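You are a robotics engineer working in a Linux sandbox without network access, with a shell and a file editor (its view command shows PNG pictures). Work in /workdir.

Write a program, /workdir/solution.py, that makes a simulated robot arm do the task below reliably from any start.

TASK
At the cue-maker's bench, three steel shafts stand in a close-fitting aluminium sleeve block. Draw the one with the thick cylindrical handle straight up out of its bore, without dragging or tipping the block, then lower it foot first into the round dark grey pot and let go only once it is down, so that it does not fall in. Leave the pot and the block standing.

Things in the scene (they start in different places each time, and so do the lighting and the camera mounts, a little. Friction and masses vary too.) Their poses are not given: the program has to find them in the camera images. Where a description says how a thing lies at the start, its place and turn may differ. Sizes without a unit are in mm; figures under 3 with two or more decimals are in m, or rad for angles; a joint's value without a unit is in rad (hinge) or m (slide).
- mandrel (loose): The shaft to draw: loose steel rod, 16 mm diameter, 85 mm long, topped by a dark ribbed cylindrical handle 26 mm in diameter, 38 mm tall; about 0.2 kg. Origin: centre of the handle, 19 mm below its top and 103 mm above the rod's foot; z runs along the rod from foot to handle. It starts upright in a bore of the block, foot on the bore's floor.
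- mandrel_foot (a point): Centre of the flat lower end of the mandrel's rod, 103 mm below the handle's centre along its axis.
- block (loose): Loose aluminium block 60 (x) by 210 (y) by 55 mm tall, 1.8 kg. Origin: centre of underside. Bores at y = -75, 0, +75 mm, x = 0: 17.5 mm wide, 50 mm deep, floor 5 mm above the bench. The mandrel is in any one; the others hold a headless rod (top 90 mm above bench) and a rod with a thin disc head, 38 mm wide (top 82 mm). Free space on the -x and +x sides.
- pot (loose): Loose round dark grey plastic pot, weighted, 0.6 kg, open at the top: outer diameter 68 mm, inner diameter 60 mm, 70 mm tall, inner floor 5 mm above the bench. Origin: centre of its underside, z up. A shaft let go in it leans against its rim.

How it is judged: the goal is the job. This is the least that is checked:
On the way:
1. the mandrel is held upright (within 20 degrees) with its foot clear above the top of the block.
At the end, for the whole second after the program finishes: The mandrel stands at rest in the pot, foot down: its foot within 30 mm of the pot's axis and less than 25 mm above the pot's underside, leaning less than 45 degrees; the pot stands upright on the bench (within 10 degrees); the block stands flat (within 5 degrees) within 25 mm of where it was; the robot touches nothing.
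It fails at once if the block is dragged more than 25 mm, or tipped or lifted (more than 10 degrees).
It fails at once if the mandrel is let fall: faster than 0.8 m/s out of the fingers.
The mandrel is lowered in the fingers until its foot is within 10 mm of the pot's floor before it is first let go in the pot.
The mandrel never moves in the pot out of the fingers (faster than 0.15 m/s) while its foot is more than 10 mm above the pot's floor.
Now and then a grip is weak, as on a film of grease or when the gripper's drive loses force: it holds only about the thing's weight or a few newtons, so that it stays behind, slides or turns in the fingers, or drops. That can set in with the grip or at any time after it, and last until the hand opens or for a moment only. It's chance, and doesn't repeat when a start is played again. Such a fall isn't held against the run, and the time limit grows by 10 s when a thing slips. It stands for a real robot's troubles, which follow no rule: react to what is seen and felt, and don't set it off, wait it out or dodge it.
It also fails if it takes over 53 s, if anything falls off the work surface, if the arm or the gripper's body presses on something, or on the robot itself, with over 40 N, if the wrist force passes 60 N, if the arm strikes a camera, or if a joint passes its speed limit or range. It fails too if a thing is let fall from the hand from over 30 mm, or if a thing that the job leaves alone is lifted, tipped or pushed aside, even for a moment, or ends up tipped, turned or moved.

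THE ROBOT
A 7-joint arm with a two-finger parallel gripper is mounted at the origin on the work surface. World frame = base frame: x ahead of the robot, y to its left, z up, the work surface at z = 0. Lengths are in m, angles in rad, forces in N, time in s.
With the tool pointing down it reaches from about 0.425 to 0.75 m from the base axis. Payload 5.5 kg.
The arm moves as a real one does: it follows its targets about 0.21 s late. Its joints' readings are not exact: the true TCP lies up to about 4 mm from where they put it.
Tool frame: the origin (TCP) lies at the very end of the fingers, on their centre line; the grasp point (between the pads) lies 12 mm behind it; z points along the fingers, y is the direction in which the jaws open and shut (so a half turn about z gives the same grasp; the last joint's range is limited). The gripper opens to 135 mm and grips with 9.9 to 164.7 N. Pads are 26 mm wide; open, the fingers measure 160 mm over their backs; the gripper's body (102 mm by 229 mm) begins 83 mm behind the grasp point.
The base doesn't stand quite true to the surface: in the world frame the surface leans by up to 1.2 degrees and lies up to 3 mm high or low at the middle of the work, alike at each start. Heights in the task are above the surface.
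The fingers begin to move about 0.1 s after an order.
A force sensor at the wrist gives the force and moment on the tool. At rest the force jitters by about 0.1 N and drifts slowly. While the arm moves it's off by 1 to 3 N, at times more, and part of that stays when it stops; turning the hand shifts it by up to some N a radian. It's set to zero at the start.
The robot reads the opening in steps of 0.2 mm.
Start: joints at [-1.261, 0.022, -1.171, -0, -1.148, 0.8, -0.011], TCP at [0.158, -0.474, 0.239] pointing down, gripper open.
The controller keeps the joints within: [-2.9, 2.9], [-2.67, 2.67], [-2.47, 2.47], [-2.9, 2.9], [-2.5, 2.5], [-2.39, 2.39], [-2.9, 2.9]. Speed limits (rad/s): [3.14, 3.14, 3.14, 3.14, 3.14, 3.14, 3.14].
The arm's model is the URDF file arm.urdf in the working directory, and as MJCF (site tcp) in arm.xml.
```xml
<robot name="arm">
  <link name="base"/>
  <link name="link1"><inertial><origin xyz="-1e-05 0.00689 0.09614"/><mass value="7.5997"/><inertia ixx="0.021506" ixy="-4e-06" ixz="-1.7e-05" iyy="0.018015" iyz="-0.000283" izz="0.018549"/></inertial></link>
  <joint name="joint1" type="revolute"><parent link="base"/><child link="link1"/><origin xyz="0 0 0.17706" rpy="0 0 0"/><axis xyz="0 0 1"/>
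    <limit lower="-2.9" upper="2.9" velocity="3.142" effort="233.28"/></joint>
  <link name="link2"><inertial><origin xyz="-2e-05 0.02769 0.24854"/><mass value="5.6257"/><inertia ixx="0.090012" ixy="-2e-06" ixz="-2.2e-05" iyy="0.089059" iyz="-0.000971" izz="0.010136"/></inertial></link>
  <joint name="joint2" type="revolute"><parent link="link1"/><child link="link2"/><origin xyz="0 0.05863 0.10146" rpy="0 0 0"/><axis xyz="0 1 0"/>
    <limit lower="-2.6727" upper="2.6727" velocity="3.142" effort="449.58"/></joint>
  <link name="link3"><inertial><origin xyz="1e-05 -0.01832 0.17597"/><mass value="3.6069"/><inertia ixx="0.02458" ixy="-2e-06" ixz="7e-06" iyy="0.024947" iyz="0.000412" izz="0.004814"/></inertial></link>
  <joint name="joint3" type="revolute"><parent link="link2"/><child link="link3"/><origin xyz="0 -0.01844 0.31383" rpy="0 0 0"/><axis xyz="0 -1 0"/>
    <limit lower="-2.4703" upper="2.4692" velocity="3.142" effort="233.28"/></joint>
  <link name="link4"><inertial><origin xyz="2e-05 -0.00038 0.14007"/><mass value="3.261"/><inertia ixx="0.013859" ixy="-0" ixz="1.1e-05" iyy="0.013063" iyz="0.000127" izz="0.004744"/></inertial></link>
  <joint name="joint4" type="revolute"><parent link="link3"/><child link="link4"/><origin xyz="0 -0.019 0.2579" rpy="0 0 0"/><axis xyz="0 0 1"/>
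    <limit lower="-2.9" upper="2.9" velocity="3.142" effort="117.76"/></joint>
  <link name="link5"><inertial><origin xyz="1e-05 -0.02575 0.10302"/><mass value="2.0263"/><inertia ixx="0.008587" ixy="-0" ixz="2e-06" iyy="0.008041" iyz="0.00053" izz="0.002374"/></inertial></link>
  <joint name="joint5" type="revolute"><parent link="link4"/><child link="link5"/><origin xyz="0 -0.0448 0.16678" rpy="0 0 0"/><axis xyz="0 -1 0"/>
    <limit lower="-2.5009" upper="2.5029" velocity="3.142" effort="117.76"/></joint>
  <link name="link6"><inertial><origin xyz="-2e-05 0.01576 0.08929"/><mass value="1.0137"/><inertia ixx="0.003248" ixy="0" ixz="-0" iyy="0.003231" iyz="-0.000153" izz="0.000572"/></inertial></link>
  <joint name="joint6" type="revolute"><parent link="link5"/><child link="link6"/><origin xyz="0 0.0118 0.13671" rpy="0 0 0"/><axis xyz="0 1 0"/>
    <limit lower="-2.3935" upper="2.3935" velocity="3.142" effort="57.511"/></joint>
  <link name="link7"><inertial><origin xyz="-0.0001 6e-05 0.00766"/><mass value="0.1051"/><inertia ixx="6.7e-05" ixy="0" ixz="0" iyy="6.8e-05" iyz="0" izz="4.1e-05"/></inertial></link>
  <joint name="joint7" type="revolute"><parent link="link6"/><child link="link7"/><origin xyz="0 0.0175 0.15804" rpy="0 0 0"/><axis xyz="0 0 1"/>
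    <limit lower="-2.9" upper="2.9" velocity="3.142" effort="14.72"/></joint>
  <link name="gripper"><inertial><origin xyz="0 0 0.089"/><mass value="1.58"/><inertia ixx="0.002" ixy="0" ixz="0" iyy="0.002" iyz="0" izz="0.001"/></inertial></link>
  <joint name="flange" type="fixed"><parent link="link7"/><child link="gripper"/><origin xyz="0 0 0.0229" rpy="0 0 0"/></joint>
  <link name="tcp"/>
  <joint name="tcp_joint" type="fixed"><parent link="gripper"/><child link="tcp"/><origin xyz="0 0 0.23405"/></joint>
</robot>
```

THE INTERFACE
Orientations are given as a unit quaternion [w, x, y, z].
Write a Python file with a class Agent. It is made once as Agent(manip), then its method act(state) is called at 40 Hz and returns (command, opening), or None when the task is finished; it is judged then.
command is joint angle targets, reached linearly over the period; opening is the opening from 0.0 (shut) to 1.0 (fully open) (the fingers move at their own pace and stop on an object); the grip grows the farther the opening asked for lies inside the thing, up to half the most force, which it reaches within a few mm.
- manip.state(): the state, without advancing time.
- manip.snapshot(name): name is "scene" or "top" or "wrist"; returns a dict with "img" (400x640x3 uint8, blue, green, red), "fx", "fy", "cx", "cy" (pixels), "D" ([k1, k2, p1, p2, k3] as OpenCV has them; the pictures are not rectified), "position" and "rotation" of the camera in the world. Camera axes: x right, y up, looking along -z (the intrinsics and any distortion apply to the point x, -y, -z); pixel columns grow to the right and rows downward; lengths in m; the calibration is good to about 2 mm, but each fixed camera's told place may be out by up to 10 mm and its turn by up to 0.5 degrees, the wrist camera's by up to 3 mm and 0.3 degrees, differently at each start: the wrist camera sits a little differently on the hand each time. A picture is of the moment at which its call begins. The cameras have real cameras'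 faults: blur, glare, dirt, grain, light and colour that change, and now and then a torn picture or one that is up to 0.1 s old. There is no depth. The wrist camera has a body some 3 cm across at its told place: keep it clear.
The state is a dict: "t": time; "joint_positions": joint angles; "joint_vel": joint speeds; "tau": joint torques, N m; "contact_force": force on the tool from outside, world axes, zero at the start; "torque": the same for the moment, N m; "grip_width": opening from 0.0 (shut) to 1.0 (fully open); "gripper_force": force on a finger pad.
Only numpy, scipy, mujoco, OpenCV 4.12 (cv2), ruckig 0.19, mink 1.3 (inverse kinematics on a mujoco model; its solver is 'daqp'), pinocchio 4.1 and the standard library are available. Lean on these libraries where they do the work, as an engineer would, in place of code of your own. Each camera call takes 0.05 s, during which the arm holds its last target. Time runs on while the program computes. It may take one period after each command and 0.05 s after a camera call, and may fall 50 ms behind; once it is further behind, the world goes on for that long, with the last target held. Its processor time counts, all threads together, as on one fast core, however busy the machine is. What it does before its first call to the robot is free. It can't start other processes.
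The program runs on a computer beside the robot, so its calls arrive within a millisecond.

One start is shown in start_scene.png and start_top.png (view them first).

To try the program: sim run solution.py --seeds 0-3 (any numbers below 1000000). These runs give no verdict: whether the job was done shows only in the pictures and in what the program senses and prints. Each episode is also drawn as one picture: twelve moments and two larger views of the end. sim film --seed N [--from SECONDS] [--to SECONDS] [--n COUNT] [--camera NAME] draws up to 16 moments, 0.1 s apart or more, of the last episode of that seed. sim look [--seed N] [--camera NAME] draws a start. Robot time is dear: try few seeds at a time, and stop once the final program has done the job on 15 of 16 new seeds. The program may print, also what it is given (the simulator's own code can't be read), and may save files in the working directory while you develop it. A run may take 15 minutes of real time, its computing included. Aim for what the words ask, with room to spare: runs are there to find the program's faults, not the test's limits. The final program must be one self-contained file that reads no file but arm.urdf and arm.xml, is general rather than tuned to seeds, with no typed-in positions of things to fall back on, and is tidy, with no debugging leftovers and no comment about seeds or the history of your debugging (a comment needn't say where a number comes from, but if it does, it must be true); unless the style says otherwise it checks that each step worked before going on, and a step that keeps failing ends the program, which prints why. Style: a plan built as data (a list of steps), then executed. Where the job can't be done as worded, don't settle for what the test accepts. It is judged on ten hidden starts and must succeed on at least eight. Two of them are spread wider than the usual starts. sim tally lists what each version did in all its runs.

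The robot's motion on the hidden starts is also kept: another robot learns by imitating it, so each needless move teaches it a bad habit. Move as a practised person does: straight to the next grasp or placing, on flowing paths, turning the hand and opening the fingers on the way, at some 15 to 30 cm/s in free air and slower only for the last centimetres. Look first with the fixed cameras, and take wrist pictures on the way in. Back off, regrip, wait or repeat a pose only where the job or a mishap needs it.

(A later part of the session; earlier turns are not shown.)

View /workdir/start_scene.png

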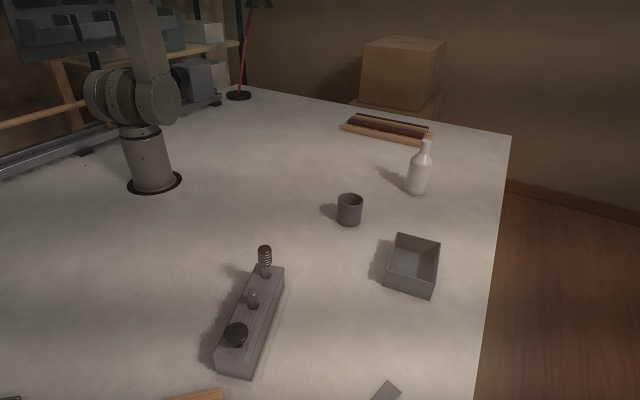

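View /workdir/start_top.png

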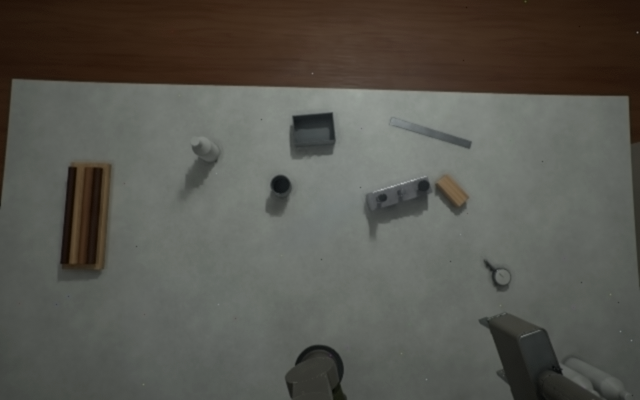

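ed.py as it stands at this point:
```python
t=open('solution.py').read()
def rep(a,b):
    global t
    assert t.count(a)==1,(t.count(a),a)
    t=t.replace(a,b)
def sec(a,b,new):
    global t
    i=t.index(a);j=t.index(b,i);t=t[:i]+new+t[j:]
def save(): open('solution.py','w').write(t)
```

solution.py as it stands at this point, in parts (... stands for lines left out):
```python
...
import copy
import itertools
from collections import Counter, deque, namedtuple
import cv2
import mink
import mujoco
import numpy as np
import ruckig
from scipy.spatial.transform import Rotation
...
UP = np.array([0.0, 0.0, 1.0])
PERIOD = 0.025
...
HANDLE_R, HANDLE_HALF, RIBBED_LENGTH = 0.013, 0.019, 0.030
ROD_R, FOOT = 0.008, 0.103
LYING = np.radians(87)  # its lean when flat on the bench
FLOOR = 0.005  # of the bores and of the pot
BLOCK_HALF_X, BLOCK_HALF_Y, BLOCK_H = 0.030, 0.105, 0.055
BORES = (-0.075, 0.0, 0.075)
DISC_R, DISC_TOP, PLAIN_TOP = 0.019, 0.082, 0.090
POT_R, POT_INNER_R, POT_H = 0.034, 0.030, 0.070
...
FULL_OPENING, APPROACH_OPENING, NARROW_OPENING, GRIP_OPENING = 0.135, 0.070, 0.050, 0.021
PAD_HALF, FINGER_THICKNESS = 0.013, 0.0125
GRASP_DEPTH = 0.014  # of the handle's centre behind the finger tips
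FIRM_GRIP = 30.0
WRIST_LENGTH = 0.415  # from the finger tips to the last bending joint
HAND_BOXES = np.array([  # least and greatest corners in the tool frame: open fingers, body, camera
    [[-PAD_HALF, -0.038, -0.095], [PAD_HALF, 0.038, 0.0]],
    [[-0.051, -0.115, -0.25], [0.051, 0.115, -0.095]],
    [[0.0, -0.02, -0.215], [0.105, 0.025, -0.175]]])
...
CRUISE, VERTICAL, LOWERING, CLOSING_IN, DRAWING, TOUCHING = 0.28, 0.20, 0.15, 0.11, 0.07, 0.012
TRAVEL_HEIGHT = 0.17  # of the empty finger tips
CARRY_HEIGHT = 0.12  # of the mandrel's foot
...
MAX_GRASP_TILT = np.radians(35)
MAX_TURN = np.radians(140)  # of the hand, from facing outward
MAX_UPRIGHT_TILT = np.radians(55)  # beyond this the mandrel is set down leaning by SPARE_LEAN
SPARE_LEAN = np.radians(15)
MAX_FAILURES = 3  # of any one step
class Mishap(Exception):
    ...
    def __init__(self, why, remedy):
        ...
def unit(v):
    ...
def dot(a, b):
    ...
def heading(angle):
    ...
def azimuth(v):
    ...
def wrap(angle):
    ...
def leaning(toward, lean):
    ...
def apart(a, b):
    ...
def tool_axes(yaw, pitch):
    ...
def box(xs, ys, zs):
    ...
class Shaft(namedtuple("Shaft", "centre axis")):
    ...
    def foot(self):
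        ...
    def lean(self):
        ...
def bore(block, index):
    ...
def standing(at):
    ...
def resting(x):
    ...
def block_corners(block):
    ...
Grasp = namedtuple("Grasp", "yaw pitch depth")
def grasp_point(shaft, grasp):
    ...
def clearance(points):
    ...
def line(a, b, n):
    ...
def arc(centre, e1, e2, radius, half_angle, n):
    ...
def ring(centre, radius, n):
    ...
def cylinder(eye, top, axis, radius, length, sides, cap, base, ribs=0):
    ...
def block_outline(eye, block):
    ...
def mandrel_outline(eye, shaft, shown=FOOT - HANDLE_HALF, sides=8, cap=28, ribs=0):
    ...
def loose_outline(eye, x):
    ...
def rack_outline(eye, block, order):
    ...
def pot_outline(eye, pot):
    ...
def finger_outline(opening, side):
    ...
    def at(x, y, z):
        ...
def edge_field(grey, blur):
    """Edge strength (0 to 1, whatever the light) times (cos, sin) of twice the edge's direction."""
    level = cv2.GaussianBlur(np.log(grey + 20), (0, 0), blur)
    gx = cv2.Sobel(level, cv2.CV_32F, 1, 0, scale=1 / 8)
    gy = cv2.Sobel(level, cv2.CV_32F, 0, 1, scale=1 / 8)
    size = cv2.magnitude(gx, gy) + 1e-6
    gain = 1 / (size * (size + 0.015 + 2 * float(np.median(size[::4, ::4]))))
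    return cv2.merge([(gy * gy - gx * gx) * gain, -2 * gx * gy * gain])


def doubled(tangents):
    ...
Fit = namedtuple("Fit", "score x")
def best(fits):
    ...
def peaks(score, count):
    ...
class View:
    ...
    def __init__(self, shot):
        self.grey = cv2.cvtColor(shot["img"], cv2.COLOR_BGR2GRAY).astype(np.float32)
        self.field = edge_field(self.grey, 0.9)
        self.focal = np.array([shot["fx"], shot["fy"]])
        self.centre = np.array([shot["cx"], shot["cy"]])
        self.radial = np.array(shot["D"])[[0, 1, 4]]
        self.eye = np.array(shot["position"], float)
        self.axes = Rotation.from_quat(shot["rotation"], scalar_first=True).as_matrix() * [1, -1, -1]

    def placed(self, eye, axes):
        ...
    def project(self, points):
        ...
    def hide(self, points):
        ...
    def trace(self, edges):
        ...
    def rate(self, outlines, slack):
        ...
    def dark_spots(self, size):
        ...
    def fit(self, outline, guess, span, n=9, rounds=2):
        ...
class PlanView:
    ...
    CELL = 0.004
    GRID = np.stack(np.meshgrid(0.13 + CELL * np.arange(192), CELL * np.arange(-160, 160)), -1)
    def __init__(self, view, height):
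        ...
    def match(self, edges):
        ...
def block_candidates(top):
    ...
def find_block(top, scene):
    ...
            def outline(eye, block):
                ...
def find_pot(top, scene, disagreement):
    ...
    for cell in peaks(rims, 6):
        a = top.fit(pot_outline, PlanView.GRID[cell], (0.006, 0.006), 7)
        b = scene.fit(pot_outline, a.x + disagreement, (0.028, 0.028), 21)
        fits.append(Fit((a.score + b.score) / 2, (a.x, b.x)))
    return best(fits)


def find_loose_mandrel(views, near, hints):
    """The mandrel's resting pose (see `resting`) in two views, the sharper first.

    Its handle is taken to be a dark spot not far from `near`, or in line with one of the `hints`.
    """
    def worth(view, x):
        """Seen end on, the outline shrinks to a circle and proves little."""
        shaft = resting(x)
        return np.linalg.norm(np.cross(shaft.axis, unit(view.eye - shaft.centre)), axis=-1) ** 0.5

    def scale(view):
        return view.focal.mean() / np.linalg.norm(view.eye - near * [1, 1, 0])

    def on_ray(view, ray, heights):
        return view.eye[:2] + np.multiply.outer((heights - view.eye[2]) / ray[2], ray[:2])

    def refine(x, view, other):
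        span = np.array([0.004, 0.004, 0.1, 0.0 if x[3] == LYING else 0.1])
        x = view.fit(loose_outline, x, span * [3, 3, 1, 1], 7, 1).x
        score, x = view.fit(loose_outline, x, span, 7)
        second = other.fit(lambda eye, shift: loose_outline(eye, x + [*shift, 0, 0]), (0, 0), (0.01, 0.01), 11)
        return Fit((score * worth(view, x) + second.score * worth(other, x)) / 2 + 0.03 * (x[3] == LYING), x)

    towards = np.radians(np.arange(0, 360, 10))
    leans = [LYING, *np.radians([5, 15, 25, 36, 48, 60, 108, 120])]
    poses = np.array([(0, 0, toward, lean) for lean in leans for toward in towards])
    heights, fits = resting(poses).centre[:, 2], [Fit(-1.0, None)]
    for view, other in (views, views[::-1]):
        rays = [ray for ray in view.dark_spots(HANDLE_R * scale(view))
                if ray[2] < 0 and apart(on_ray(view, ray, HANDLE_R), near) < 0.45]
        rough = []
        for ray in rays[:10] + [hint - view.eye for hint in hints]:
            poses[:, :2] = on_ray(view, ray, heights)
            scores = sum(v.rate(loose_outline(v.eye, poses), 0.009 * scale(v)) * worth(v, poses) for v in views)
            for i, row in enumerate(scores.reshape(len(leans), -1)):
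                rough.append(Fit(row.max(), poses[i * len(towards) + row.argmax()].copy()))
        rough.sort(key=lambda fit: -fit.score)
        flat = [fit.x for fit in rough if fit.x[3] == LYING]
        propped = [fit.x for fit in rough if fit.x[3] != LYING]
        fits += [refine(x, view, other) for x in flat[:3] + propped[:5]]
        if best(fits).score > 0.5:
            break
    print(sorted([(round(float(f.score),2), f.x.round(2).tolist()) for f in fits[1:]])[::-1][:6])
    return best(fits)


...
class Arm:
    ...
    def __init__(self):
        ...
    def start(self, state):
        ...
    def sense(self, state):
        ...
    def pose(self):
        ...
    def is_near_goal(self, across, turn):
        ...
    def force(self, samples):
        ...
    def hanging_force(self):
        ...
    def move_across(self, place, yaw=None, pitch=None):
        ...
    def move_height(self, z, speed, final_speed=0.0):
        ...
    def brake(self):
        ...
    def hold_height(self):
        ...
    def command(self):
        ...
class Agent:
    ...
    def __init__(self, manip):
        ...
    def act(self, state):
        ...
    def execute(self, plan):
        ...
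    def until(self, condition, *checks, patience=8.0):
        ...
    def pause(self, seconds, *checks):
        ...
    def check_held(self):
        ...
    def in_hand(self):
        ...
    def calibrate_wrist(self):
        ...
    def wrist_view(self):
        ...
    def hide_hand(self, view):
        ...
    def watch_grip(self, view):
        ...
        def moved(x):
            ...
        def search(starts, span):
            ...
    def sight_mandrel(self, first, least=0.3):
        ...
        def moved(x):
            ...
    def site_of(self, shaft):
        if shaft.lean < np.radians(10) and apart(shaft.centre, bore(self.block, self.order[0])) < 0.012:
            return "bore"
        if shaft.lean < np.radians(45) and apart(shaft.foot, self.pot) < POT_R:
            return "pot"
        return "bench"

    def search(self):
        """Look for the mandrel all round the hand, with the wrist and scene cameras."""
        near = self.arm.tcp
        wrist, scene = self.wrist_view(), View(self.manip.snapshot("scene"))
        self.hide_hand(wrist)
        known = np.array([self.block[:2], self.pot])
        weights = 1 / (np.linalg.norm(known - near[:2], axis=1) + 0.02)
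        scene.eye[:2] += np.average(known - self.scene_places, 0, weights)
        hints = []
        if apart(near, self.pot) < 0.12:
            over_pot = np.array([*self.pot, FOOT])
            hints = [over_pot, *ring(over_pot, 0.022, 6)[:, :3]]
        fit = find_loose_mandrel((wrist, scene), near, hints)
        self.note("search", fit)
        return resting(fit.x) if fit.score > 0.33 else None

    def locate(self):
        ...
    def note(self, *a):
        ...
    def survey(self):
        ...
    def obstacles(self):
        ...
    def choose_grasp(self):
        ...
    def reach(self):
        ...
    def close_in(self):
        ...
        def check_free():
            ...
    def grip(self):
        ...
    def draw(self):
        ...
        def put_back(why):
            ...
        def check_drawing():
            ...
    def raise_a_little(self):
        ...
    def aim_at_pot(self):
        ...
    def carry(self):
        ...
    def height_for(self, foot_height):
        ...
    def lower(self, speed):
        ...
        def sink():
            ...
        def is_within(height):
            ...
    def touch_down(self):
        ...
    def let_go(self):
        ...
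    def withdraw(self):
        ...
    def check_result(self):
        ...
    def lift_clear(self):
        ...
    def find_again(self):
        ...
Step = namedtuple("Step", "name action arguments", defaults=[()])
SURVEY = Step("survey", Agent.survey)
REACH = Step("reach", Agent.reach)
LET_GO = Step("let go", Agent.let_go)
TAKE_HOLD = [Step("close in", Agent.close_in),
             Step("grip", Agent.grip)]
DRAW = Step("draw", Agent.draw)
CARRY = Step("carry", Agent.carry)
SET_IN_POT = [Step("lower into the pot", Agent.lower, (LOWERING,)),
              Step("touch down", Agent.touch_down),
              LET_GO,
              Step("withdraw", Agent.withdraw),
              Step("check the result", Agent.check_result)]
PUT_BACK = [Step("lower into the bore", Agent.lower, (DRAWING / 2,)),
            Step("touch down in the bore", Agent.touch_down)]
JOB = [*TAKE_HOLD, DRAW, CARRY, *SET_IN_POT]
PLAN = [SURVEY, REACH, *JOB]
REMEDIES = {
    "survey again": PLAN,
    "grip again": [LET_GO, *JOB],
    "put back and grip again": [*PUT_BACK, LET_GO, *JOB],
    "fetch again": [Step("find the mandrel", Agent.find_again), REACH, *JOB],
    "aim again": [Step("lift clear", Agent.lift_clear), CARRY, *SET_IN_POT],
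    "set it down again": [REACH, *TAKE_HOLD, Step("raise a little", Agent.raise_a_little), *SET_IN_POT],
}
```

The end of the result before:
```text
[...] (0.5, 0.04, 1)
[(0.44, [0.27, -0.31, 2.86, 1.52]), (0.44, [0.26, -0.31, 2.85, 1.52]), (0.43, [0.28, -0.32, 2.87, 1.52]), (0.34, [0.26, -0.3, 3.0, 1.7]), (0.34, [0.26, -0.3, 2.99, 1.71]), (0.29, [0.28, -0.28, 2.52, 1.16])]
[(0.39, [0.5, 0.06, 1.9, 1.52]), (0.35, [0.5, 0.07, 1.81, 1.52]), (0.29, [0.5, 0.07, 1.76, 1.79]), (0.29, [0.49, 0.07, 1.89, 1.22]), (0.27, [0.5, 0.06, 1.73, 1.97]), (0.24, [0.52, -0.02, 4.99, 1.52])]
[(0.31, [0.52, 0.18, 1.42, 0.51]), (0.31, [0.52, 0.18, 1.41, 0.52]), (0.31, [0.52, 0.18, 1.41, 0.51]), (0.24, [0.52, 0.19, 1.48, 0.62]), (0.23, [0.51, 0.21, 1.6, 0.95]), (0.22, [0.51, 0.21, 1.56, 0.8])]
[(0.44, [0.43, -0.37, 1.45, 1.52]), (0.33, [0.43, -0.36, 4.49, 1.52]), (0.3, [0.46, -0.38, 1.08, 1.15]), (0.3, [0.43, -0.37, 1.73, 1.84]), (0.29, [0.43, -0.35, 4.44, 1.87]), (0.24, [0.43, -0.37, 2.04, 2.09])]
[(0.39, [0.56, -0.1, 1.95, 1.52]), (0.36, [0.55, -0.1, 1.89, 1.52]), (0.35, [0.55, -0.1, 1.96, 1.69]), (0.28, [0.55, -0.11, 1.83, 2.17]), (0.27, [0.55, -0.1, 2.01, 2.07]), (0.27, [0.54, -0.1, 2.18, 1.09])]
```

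```bash
cd /workdir; python3 - <<'E'
from ed import *
rep('size + 0.015 + 2','size + 0.025 + 2')
rep('edge_field(self.grey, 0.9)','edge_field(self.grey, 0.65)')
sec('def find_loose_mandrel','\n\n# -------','''def broadside(view, x):
    """The weight of a view of the resting mandrel: seen end on, it is a circle and proves little."""
    shaft = resting(x)
    return np.linalg.norm(np.cross(shaft.axis, unit(view.eye - shaft.centre)), axis=-1) ** 0.5


def refine_loose_mandrel(x, view, other):
    """Fit a resting pose in one view and weigh it with another; lying flat is the likeliest."""
    lying = x[3] == LYING
    span = np.array([0.003, 0.003, 0.08, 0.0 if lying else 0.1])
    x = view.fit(loose_outline, x, span * [3, 3, 1.5, 1], 9, 1).x
    score, x = view.fit(loose_outline, x, span, 7)
    second = other.fit(lambda eye, shift: loose_outline(eye, x + [*shift, 0, 0]), (0, 0), (0.01, 0.01), 11)
    return Fit((score * broadside(view, x) + second.score * broadside(other, x)) / 2 + 0.03 * lying, x)


def find_loose_mandrel(views, near, hints):
    """The mandrel's resting pose from two views, the sharper first.

    Its handle is taken to be a dark spot not far from `near`, or in line with one of the `hints`.
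    """
    def scale(view):
        return view.focal.mean() / np.linalg.norm(view.eye - near * [1, 1, 0])

    def on_ray(view, ray, heights):
        return view.eye[:2] + np.multiply.outer((heights - view.eye[2]) / ray[2], ray[:2])

    towards = np.radians(np.arange(0, 360, 10))
    leans = [LYING, *np.radians([5, 15, 25, 36, 48, 60, 108, 120])]
    poses = np.array([(0, 0, toward, lean) for lean in leans for toward in towards])
    heights, fits = resting(poses).centre[:, 2], [Fit(-1.0, None)]
    for view, other in (views, views[::-1]):
        rays = [ray for ray in view.dark_spots(HANDLE_R * scale(view))
                if ray[2] < 0 and apart(on_ray(view, ray, HANDLE_R), near) < 0.45]
        rough = []
        for ray in rays[:10] + [hint - view.eye for hint in hints]:
            poses[:, :2] = on_ray(view, ray, heights)
            scores = sum(v.rate(loose_outline(v.eye, poses), 0.009 * scale(v)) * broadside(v, poses) for v in views)
            for i, row in enumerate(scores.reshape(len(leans), -1)):
                rough.append(Fit(row.max(), poses[i * len(towards) + row.argmax()].copy()))
        rough.sort(key=lambda fit: -fit.score)
        flat = [fit.x for fit in rough if fit.x[3] == LYING]
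        propped = [fit.x for fit in rough if fit.x[3] != LYING]
        fits += [refine_loose_mandrel(x, view, other) for x in flat[:3] + propped[:5]]
        if best(fits).score > 0.36:
            break
    return best(fits)
''')
sec('    def search(self):','    def note(','''    def both_views(self):
        """A wrist view, and a scene view brought into line with it about the hand."""
        wrist, scene = self.wrist_view(), View(self.manip.snapshot("scene"))
        self.hide_hand(wrist)
        known = np.array([self.block[:2], self.pot])
        weights = 1 / (np.linalg.norm(known - self.arm.tcp[:2], axis=1) + 0.02)
        scene.eye[:2] += np.average(known - self.scene_places, 0, weights)
        return wrist, scene

    def locate(self):
        """Find where the mandrel rests: where it last stood, or else wherever it is seen twice running."""
        if self.site is not None and self.mandrel.lean < np.radians(8):
            self.site = self.site_of(self.mandrel)
            seen = self.sight_mandrel(first=False, least=0.4)
            if seen is not None:
                self.mandrel = seen
                return
        self.site, hints = None, []
        if apart(self.arm.tcp, self.pot) < 0.12:
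            over_pot = np.array([*self.pot, FOOT])
            hints = [over_pot, *ring(over_pot, 0.022, 6)[:, :3]]
        for _ in range(2):
            found = find_loose_mandrel(self.both_views(), self.arm.tcp, hints)
            yield
            self.note("search", found)
            if found.score < 0.27:
                continue
            views = self.both_views()
            again = best(refine_loose_mandrel(found.x, *pair) for pair in (views, views[::-1]))
            yield
            self.note("again", again)
            if again.score > 0.85 * found.score and apart(again.x, found.x) < 0.015:
                self.mandrel = resting(again.x)
                self.site = self.site_of(self.mandrel)
                return
        raise Mishap("cannot see the mandrel at rest", "fetch again")

''')
save()
E
cat > t9.py <<'E'
# offline: IK along recovery paths
import pickle
from solution import *
np.set_printoptions(precision=2,suppress=True,linewidth=200)
st=pickle.load(open('data/s0.pkl','rb'))['state'];rng=np.random.default_rng(0)
class M: state=staticmethod(lambda:st)
for k in range(40):
    a=Agent(M);arm=a.arm
    a.block=np.array([rng.uniform(.42,.68),rng.uniform(-.3,-.05),rng.uniform(0,3.14)]);a.order=(0,1,2);a.pot=np.array([rng.uniform(.36,.66),rng.uniform(.15,.38)])
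    while True:
        x=[rng.uniform(.3,.68),rng.uniform(-.35,.35),rng.uniform(0,6.28),LYING];a.mandrel=resting(x)
        if np.linalg.norm(a.obstacles()[:,None,:2]-np.linspace(a.mandrel.foot,a.mandrel.centre)[None,:,:2],axis=2).min()>.04 and np.hypot(*x[:2])>.36: break
    a.site='bench';Q=[];E=[];lo=[]
    def go():
        for i in range(600):
            q,_=arm.command();Q.append(q);t=arm.commanded.data.site('tcp');mujoco.mj_kinematics(arm.model,arm.commanded.data)
            E.append(np.linalg.norm(t.xpos-arm.pose[:3]));lo.append(arm.commanded.data.xpos[3].copy())
            if np.abs(arm.pose-arm.goal).max()<1e-5: break
    mid=(a.block[:2]+a.pot)/2;arm.move_across(mid,azimuth(mid),0);go()
    g=a.choose_grasp();T=grasp_point(a.mandrel,g);arm.move_height(.17,.2);arm.move_across(T,g.yaw,g.pitch);go();arm.move_height(T[2],.1);go();q1=Q[-1]
    R=tool_axes(g.yaw,g.pitch);a.held=Shaft(R.T@(a.mandrel.centre-T),R.T@a.mandrel.axis)
    arm.move_height(.22,.2);go();a.aim_at_pot();go();arm.move_height(a.height_for(.005),.1);go()
    Q=np.array(Q);ax=tool_axes(*arm.goal[3:])@a.held.axis
    print(k,'r%.2f'%np.hypot(*x[:2]),np.degrees([g.yaw-azimuth(T),g.pitch,arm.goal[3]-azimuth(a.pot),arm.goal[4],np.arccos(ax[2])]).round(),'err %.1f'%(max(E)*1e3),'v %.1f'%(np.abs(np.diff(Q,axis=0)).max()/PERIOD),np.abs(Q).max(0),'elbow x %.2f'%np.min(np.array(lo)[:,0]),Q[-1])
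E
OMP_NUM_THREADS=1 python3 t9.py
```

```text
0 r0.65 [-105.   35.   65.  -52.   nan] err 0.7 v 2.0 [1.26 0.68 2.03 0.84 1.31 1.08 2.1 ] elbow x -0.20 [-0.16  0.09 -1.78  0.79 -1.17  0.56 -2.1 ]
1 r0.57 [ 81.  35.  65. -52.  nan] err 0.0 v 0.8 [1.26 0.57 1.78 0.84 1.35 1.05 2.1 ] elbow x -0.10 [-0.13  0.09 -1.78  0.79 -1.17  0.56 -2.1 ]
2 r0.69 [-137.   35.   50.  -52.   nan] err 11.8 v 2.0 [1.26 0.54 2.08 0.91 1.3  1.51 1.98] elbow x -0.17 [-0.11  0.06 -1.84  0.91 -1.05  0.39 -1.88]
3 r0.42 [-39.  35.  45. -52.   0.] err 0.1 v 2.0 [1.26 0.51 1.89 0.94 1.25 1.2  1.81] elbow x -0.13 [-0.3   0.03 -1.87  0.94 -1.01  0.33 -1.81]
4 r0.44 [-30.  35.  60. -52.  nan] err 0.1 v 2.0 [1.26 0.59 1.88 0.87 1.26 1.29 2.02] elbow x -0.16 [-0.3   0.09 -1.79  0.84 -1.13  0.51 -2.02]
5 r0.47 [-13.  35.  45. -52.   0.] err 0.1 v 1.5 [1.26 0.73 1.73 0.96 1.29 1.47 1.76] elbow x -0.06 [-0.16  0.17 -1.73  0.96 -0.94  0.34 -1.76]
6 r0.65 [-13.   7.  50. -65.  15.] err 0.1 v 2.0 [1.26 0.64 1.88 1.13 1.24 1.26 2.11] elbow x -0.09 [-0.51  0.25 -1.85  1.13 -1.03  0.43 -2.11]
7 r0.51 [ -22.  -21. -135.   51.   15.] err 0.0 v 1.8 [1.26 0.52 2.04 0.94 1.26 1.1  1.69] elbow x -0.12 [-0.03  0.33 -1.53  0.94 -0.86  0.35  1.49]
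8 r0.49 [-84.  35.  45. -52.   0.] err 21.0 v 2.0 [1.26 0.51 2.03 0.95 1.28 1.35 1.79] elbow x -0.16 [-0.21  0.09 -1.81  0.95 -0.98  0.34 -1.79]
9 r0.40 [ -24.   -7. -135.   65.   15.] err 0.0 v 1.2 [1.26 0.42 2.01 1.21 1.29 1.   1.39] elbow x -0.13 [-0.19  0.31 -1.79  1.21 -0.95  0.37  1.1 ]
10 r0.58 [ -8.  21.  55. -51.  15.] err 0.1 v 1.7 [1.26 0.74 1.83 0.88 1.21 1.48 1.92] elbow x -0.09 [-0.51  0.04 -1.83  0.87 -1.08  0.43 -1.92]
11 r0.41 [  11.   -7. -130.   65.   15.] err 0.0 v 1.6 [1.26 0.4  1.99 1.11 1.27 1.1  1.27] elbow x -0.12 [-0.21  0.22 -1.89  1.11 -1.05  0.43  1.02]
12 r0.51 [-63.  35.  55. -52.   0.] err 8.5 v 2.0 [1.26 0.6  2.04 0.9  1.28 1.38 1.93] elbow x -0.17 [-0.19  0.11 -1.78  0.89 -1.07  0.45 -1.93]
13 r0.51 [-23.  28.  65. -44.  15.] err 0.1 v 2.0 [1.26 0.67 1.77 0.75 1.36 1.39 1.94] elbow x -0.13 [-0.02 -0.   -1.77  0.72 -1.14  0.5  -1.94]
14 r0.45 [-29.  35.  60. -52.   0.] err 0.1 v 2.0 [1.26 0.63 1.8  0.87 1.29 1.33 2.02] elbow x -0.16 [-0.25  0.09 -1.79  0.84 -1.12  0.51 -2.02]
15 r0.46 [-104.   35.   45.  -52.    0.] err 36.9 v 2.0 [1.26 0.47 1.97 0.96 1.25 1.36 1.76] elbow x -0.14 [-0.33  0.17 -1.72  0.96 -0.94  0.34 -1.76]
16 r0.47 [-87.  35.  45. -52.  nan] err 2.5 v 2.0 [1.26 0.54 2.02 0.95 1.28 1.04 1.77] elbow x -0.16 [-0.14  0.13 -1.76  0.95 -0.95  0.34 -1.77]
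17 r0.67 [110.  35.  45. -52.  nan] err 0.0 v 1.2 [1.26 0.69 1.73 0.95 1.23 1.24 1.76] elbow x -0.01 [-0.25  0.16 -1.73  0.95 -0.94  0.34 -1.76]
18 r0.73 [  24.  -35. -130.   52.    0.] err 0.1 v 1.9 [1.26 0.46 1.84 0.91 1.3  1.11 1.47] elbow x -0.06 [-0.29  0.05 -1.84  0.91 -1.05  0.39  1.26]
19 r0.56 [-116.   35.   65.  -52.    0.] err 17.2 v 2.0 [1.26 0.78 2.19 0.86 1.29 1.82 2.1 ] elbow x -0.22 [-0.21  0.08 -1.79  0.79 -1.17  0.56 -2.1 ]
20 r0.54 [ 60.  35.  65. -52.  nan] err 0.0 v 1.1 [1.26 0.7  1.74 0.85 1.28 1.28 2.08] elbow x -0.05 [-0.13  0.13 -1.74  0.81 -1.15  0.56 -2.08]
21 r0.60 [-67.  28.  55. -44.  15.] err 0.1 v 2.0 [1.26 0.69 1.79 0.77 1.26 1.28 1.78] elbow x -0.09 [-0.2  -0.01 -1.79  0.77 -1.07  0.41 -1.78]
22 r0.46 [ 13.  28.  65. -44.  15.] err 0.0 v 1.3 [1.26 0.56 1.76 0.75 1.32 1.28 1.93] elbow x -0.13 [-0.02  0.01 -1.76  0.72 -1.13  0.51 -1.93]
23 r0.47 [ 56.  35.  45. -52.  nan] err 0.0 v 0.9 [1.26 0.55 1.85 0.95 1.22 1.16 1.8 ] elbow x -0.02 [-0.46  0.05 -1.85  0.95 -0.99  0.33 -1.8 ]
24 r0.38 [-88.  35.  70. -52.  nan] err 16.6 v 2.0 [1.26 0.93 2.24 0.82 1.32 1.84 2.17] elbow x -0.25 [-0.37  0.1  -1.76  0.75 -1.2   0.61 -2.17]
25 r0.52 [-52.  35.  45. -52.  nan] err 1.6 v 2.0 [1.26 0.7  1.56 0.96 1.43 1.39 1.7 ] elbow x -0.03 [-0.07  0.31 -1.56  0.96 -0.88  0.36 -1.7 ]
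26 r0.59 [ -10.  -28. -120.   44.   15.] err 0.0 v 0.9 [1.26 0.33 2.02 0.77 1.32 0.84 1.48] elbow x -0.08 [-0.07  0.04 -1.74  0.75 -1.08  0.46  1.3 ]
27 r0.46 [  25.  -14. -125.   58.   15.] err 0.0 v 1.4 [1.26 0.42 1.99 0.97 1.32 1.14 1.32] elbow x -0.12 [-0.34  0.11 -1.87  0.96 -1.1   0.46  1.09]
28 r0.56 [ -12.  -21. -110.   51.   15.] err 0.0 v 1.1 [1.26 0.31 1.92 0.82 1.32 0.98 1.22] elbow x -0.09 [-0.14  0.11 -1.74  0.77 -1.17  0.58  1.03]
29 r0.38 [ 77.  21.  70. -51.  15.] err 0.0 v 1.0 [1.26 0.28 1.79 0.81 1.3  0.84 2.12] elbow x -0.08 [-0.33  0.09 -1.76  0.76 -1.18  0.58 -2.12]
30 r0.39 [113.  35.  50. -52.  nan] err 0.0 v 1.1 [1.26 0.34 2.07 0.92 1.35 0.82 1.87] elbow x -0.08 [-0.15  0.08 -1.81  0.92 -1.03  0.4  -1.87]
31 r0.45 [-113.   35.   60.  -52.   nan] err 50.7 v 2.0 [1.26 0.83 2.19 0.9  1.29 1.8  2.02] elbow x -0.23 [-0.57  0.08 -1.8   0.84 -1.13  0.51 -2.02]
32 r0.58 [  29.  -35. -110.   52.    0.] err 6.0 v 2.0 [1.26 0.4  2.07 0.81 1.39 1.04 1.24] elbow x -0.12 [-0.18  0.13 -1.73  0.76 -1.18  0.61  0.99]
33 r0.70 [-128.   28.   50.  -44.   15.] err 0.1 v 1.8 [1.26 0.38 1.76 0.79 1.33 0.98 1.94] elbow x -0.12 [ 0.04  0.02 -1.76  0.79 -1.01  0.37 -1.68]
34 r0.47 [-42.  14.  45. -58.  15.] err 0.1 v 2.0 [1.26 0.6  2.02 1.08 1.25 0.94 1.9 ] elbow x -0.18 [-0.15  0.18 -1.81  1.08 -0.95  0.34 -1.9 ]
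35 r0.65 [ -26.   -7. -105.   65.   15.] err 0.0 v 0.9 [1.26 0.35 1.77 0.85 1.35 1.09 0.98] elbow x -0.05 [-0.65  0.27 -1.77  0.78 -1.24  0.71  0.76]
36 r0.44 [-99.  35.  60. -52.   0.] err 22.0 v 2.0 [1.26 0.73 2.14 0.89 1.31 1.74 2.  ] elbow x -0.21 [-0.12  0.12 -1.76  0.85 -1.11  0.51 -2.  ]
37 r0.60 [-45.  21.  45. -51.  15.] err 9.8 v 2.0 [1.26 0.71 1.95 0.94 1.28 1.38 1.74] elbow x -0.11 [-0.11  0.1  -1.79  0.94 -0.95  0.32 -1.74]
38 r0.50 [  2.  28.  75. -44.  15.] err 0.0 v 1.6 [1.26 0.66 1.72 0.71 1.3  1.4  2.08] elbow x -0.13 [-0.21  0.04 -1.72  0.67 -1.19  0.59 -2.08]
39 r0.66 [-129.   35.   45.  -52.   nan] err 9.1 v 2.0 [1.26 0.5  1.95 0.95 1.23 1.33 1.82] elbow x -0.11 [-0.36  0.16 -1.74  0.95 -0.94  0.34 -1.76]
/workdir/t9.py:24: RuntimeWarning: invalid value encountered in arccos
  print(k,'r%.2f'%np.hypot(*x[:2]),np.degrees([g.yaw-azimuth(T),g.pitch,arm.goal[3]-azimuth(a.pot),arm.goal[4],np.arccos(ax[2])]).round(),'err %.1f'%(max(E)*1e3),'v %.1f'%(np.abs(np.diff(Q,axis=0)).max()/PERIOD),np.abs(Q).max(0),'elbow x %.2f'%np.min(np.array(lo)[:,0]),Q[-1])
```

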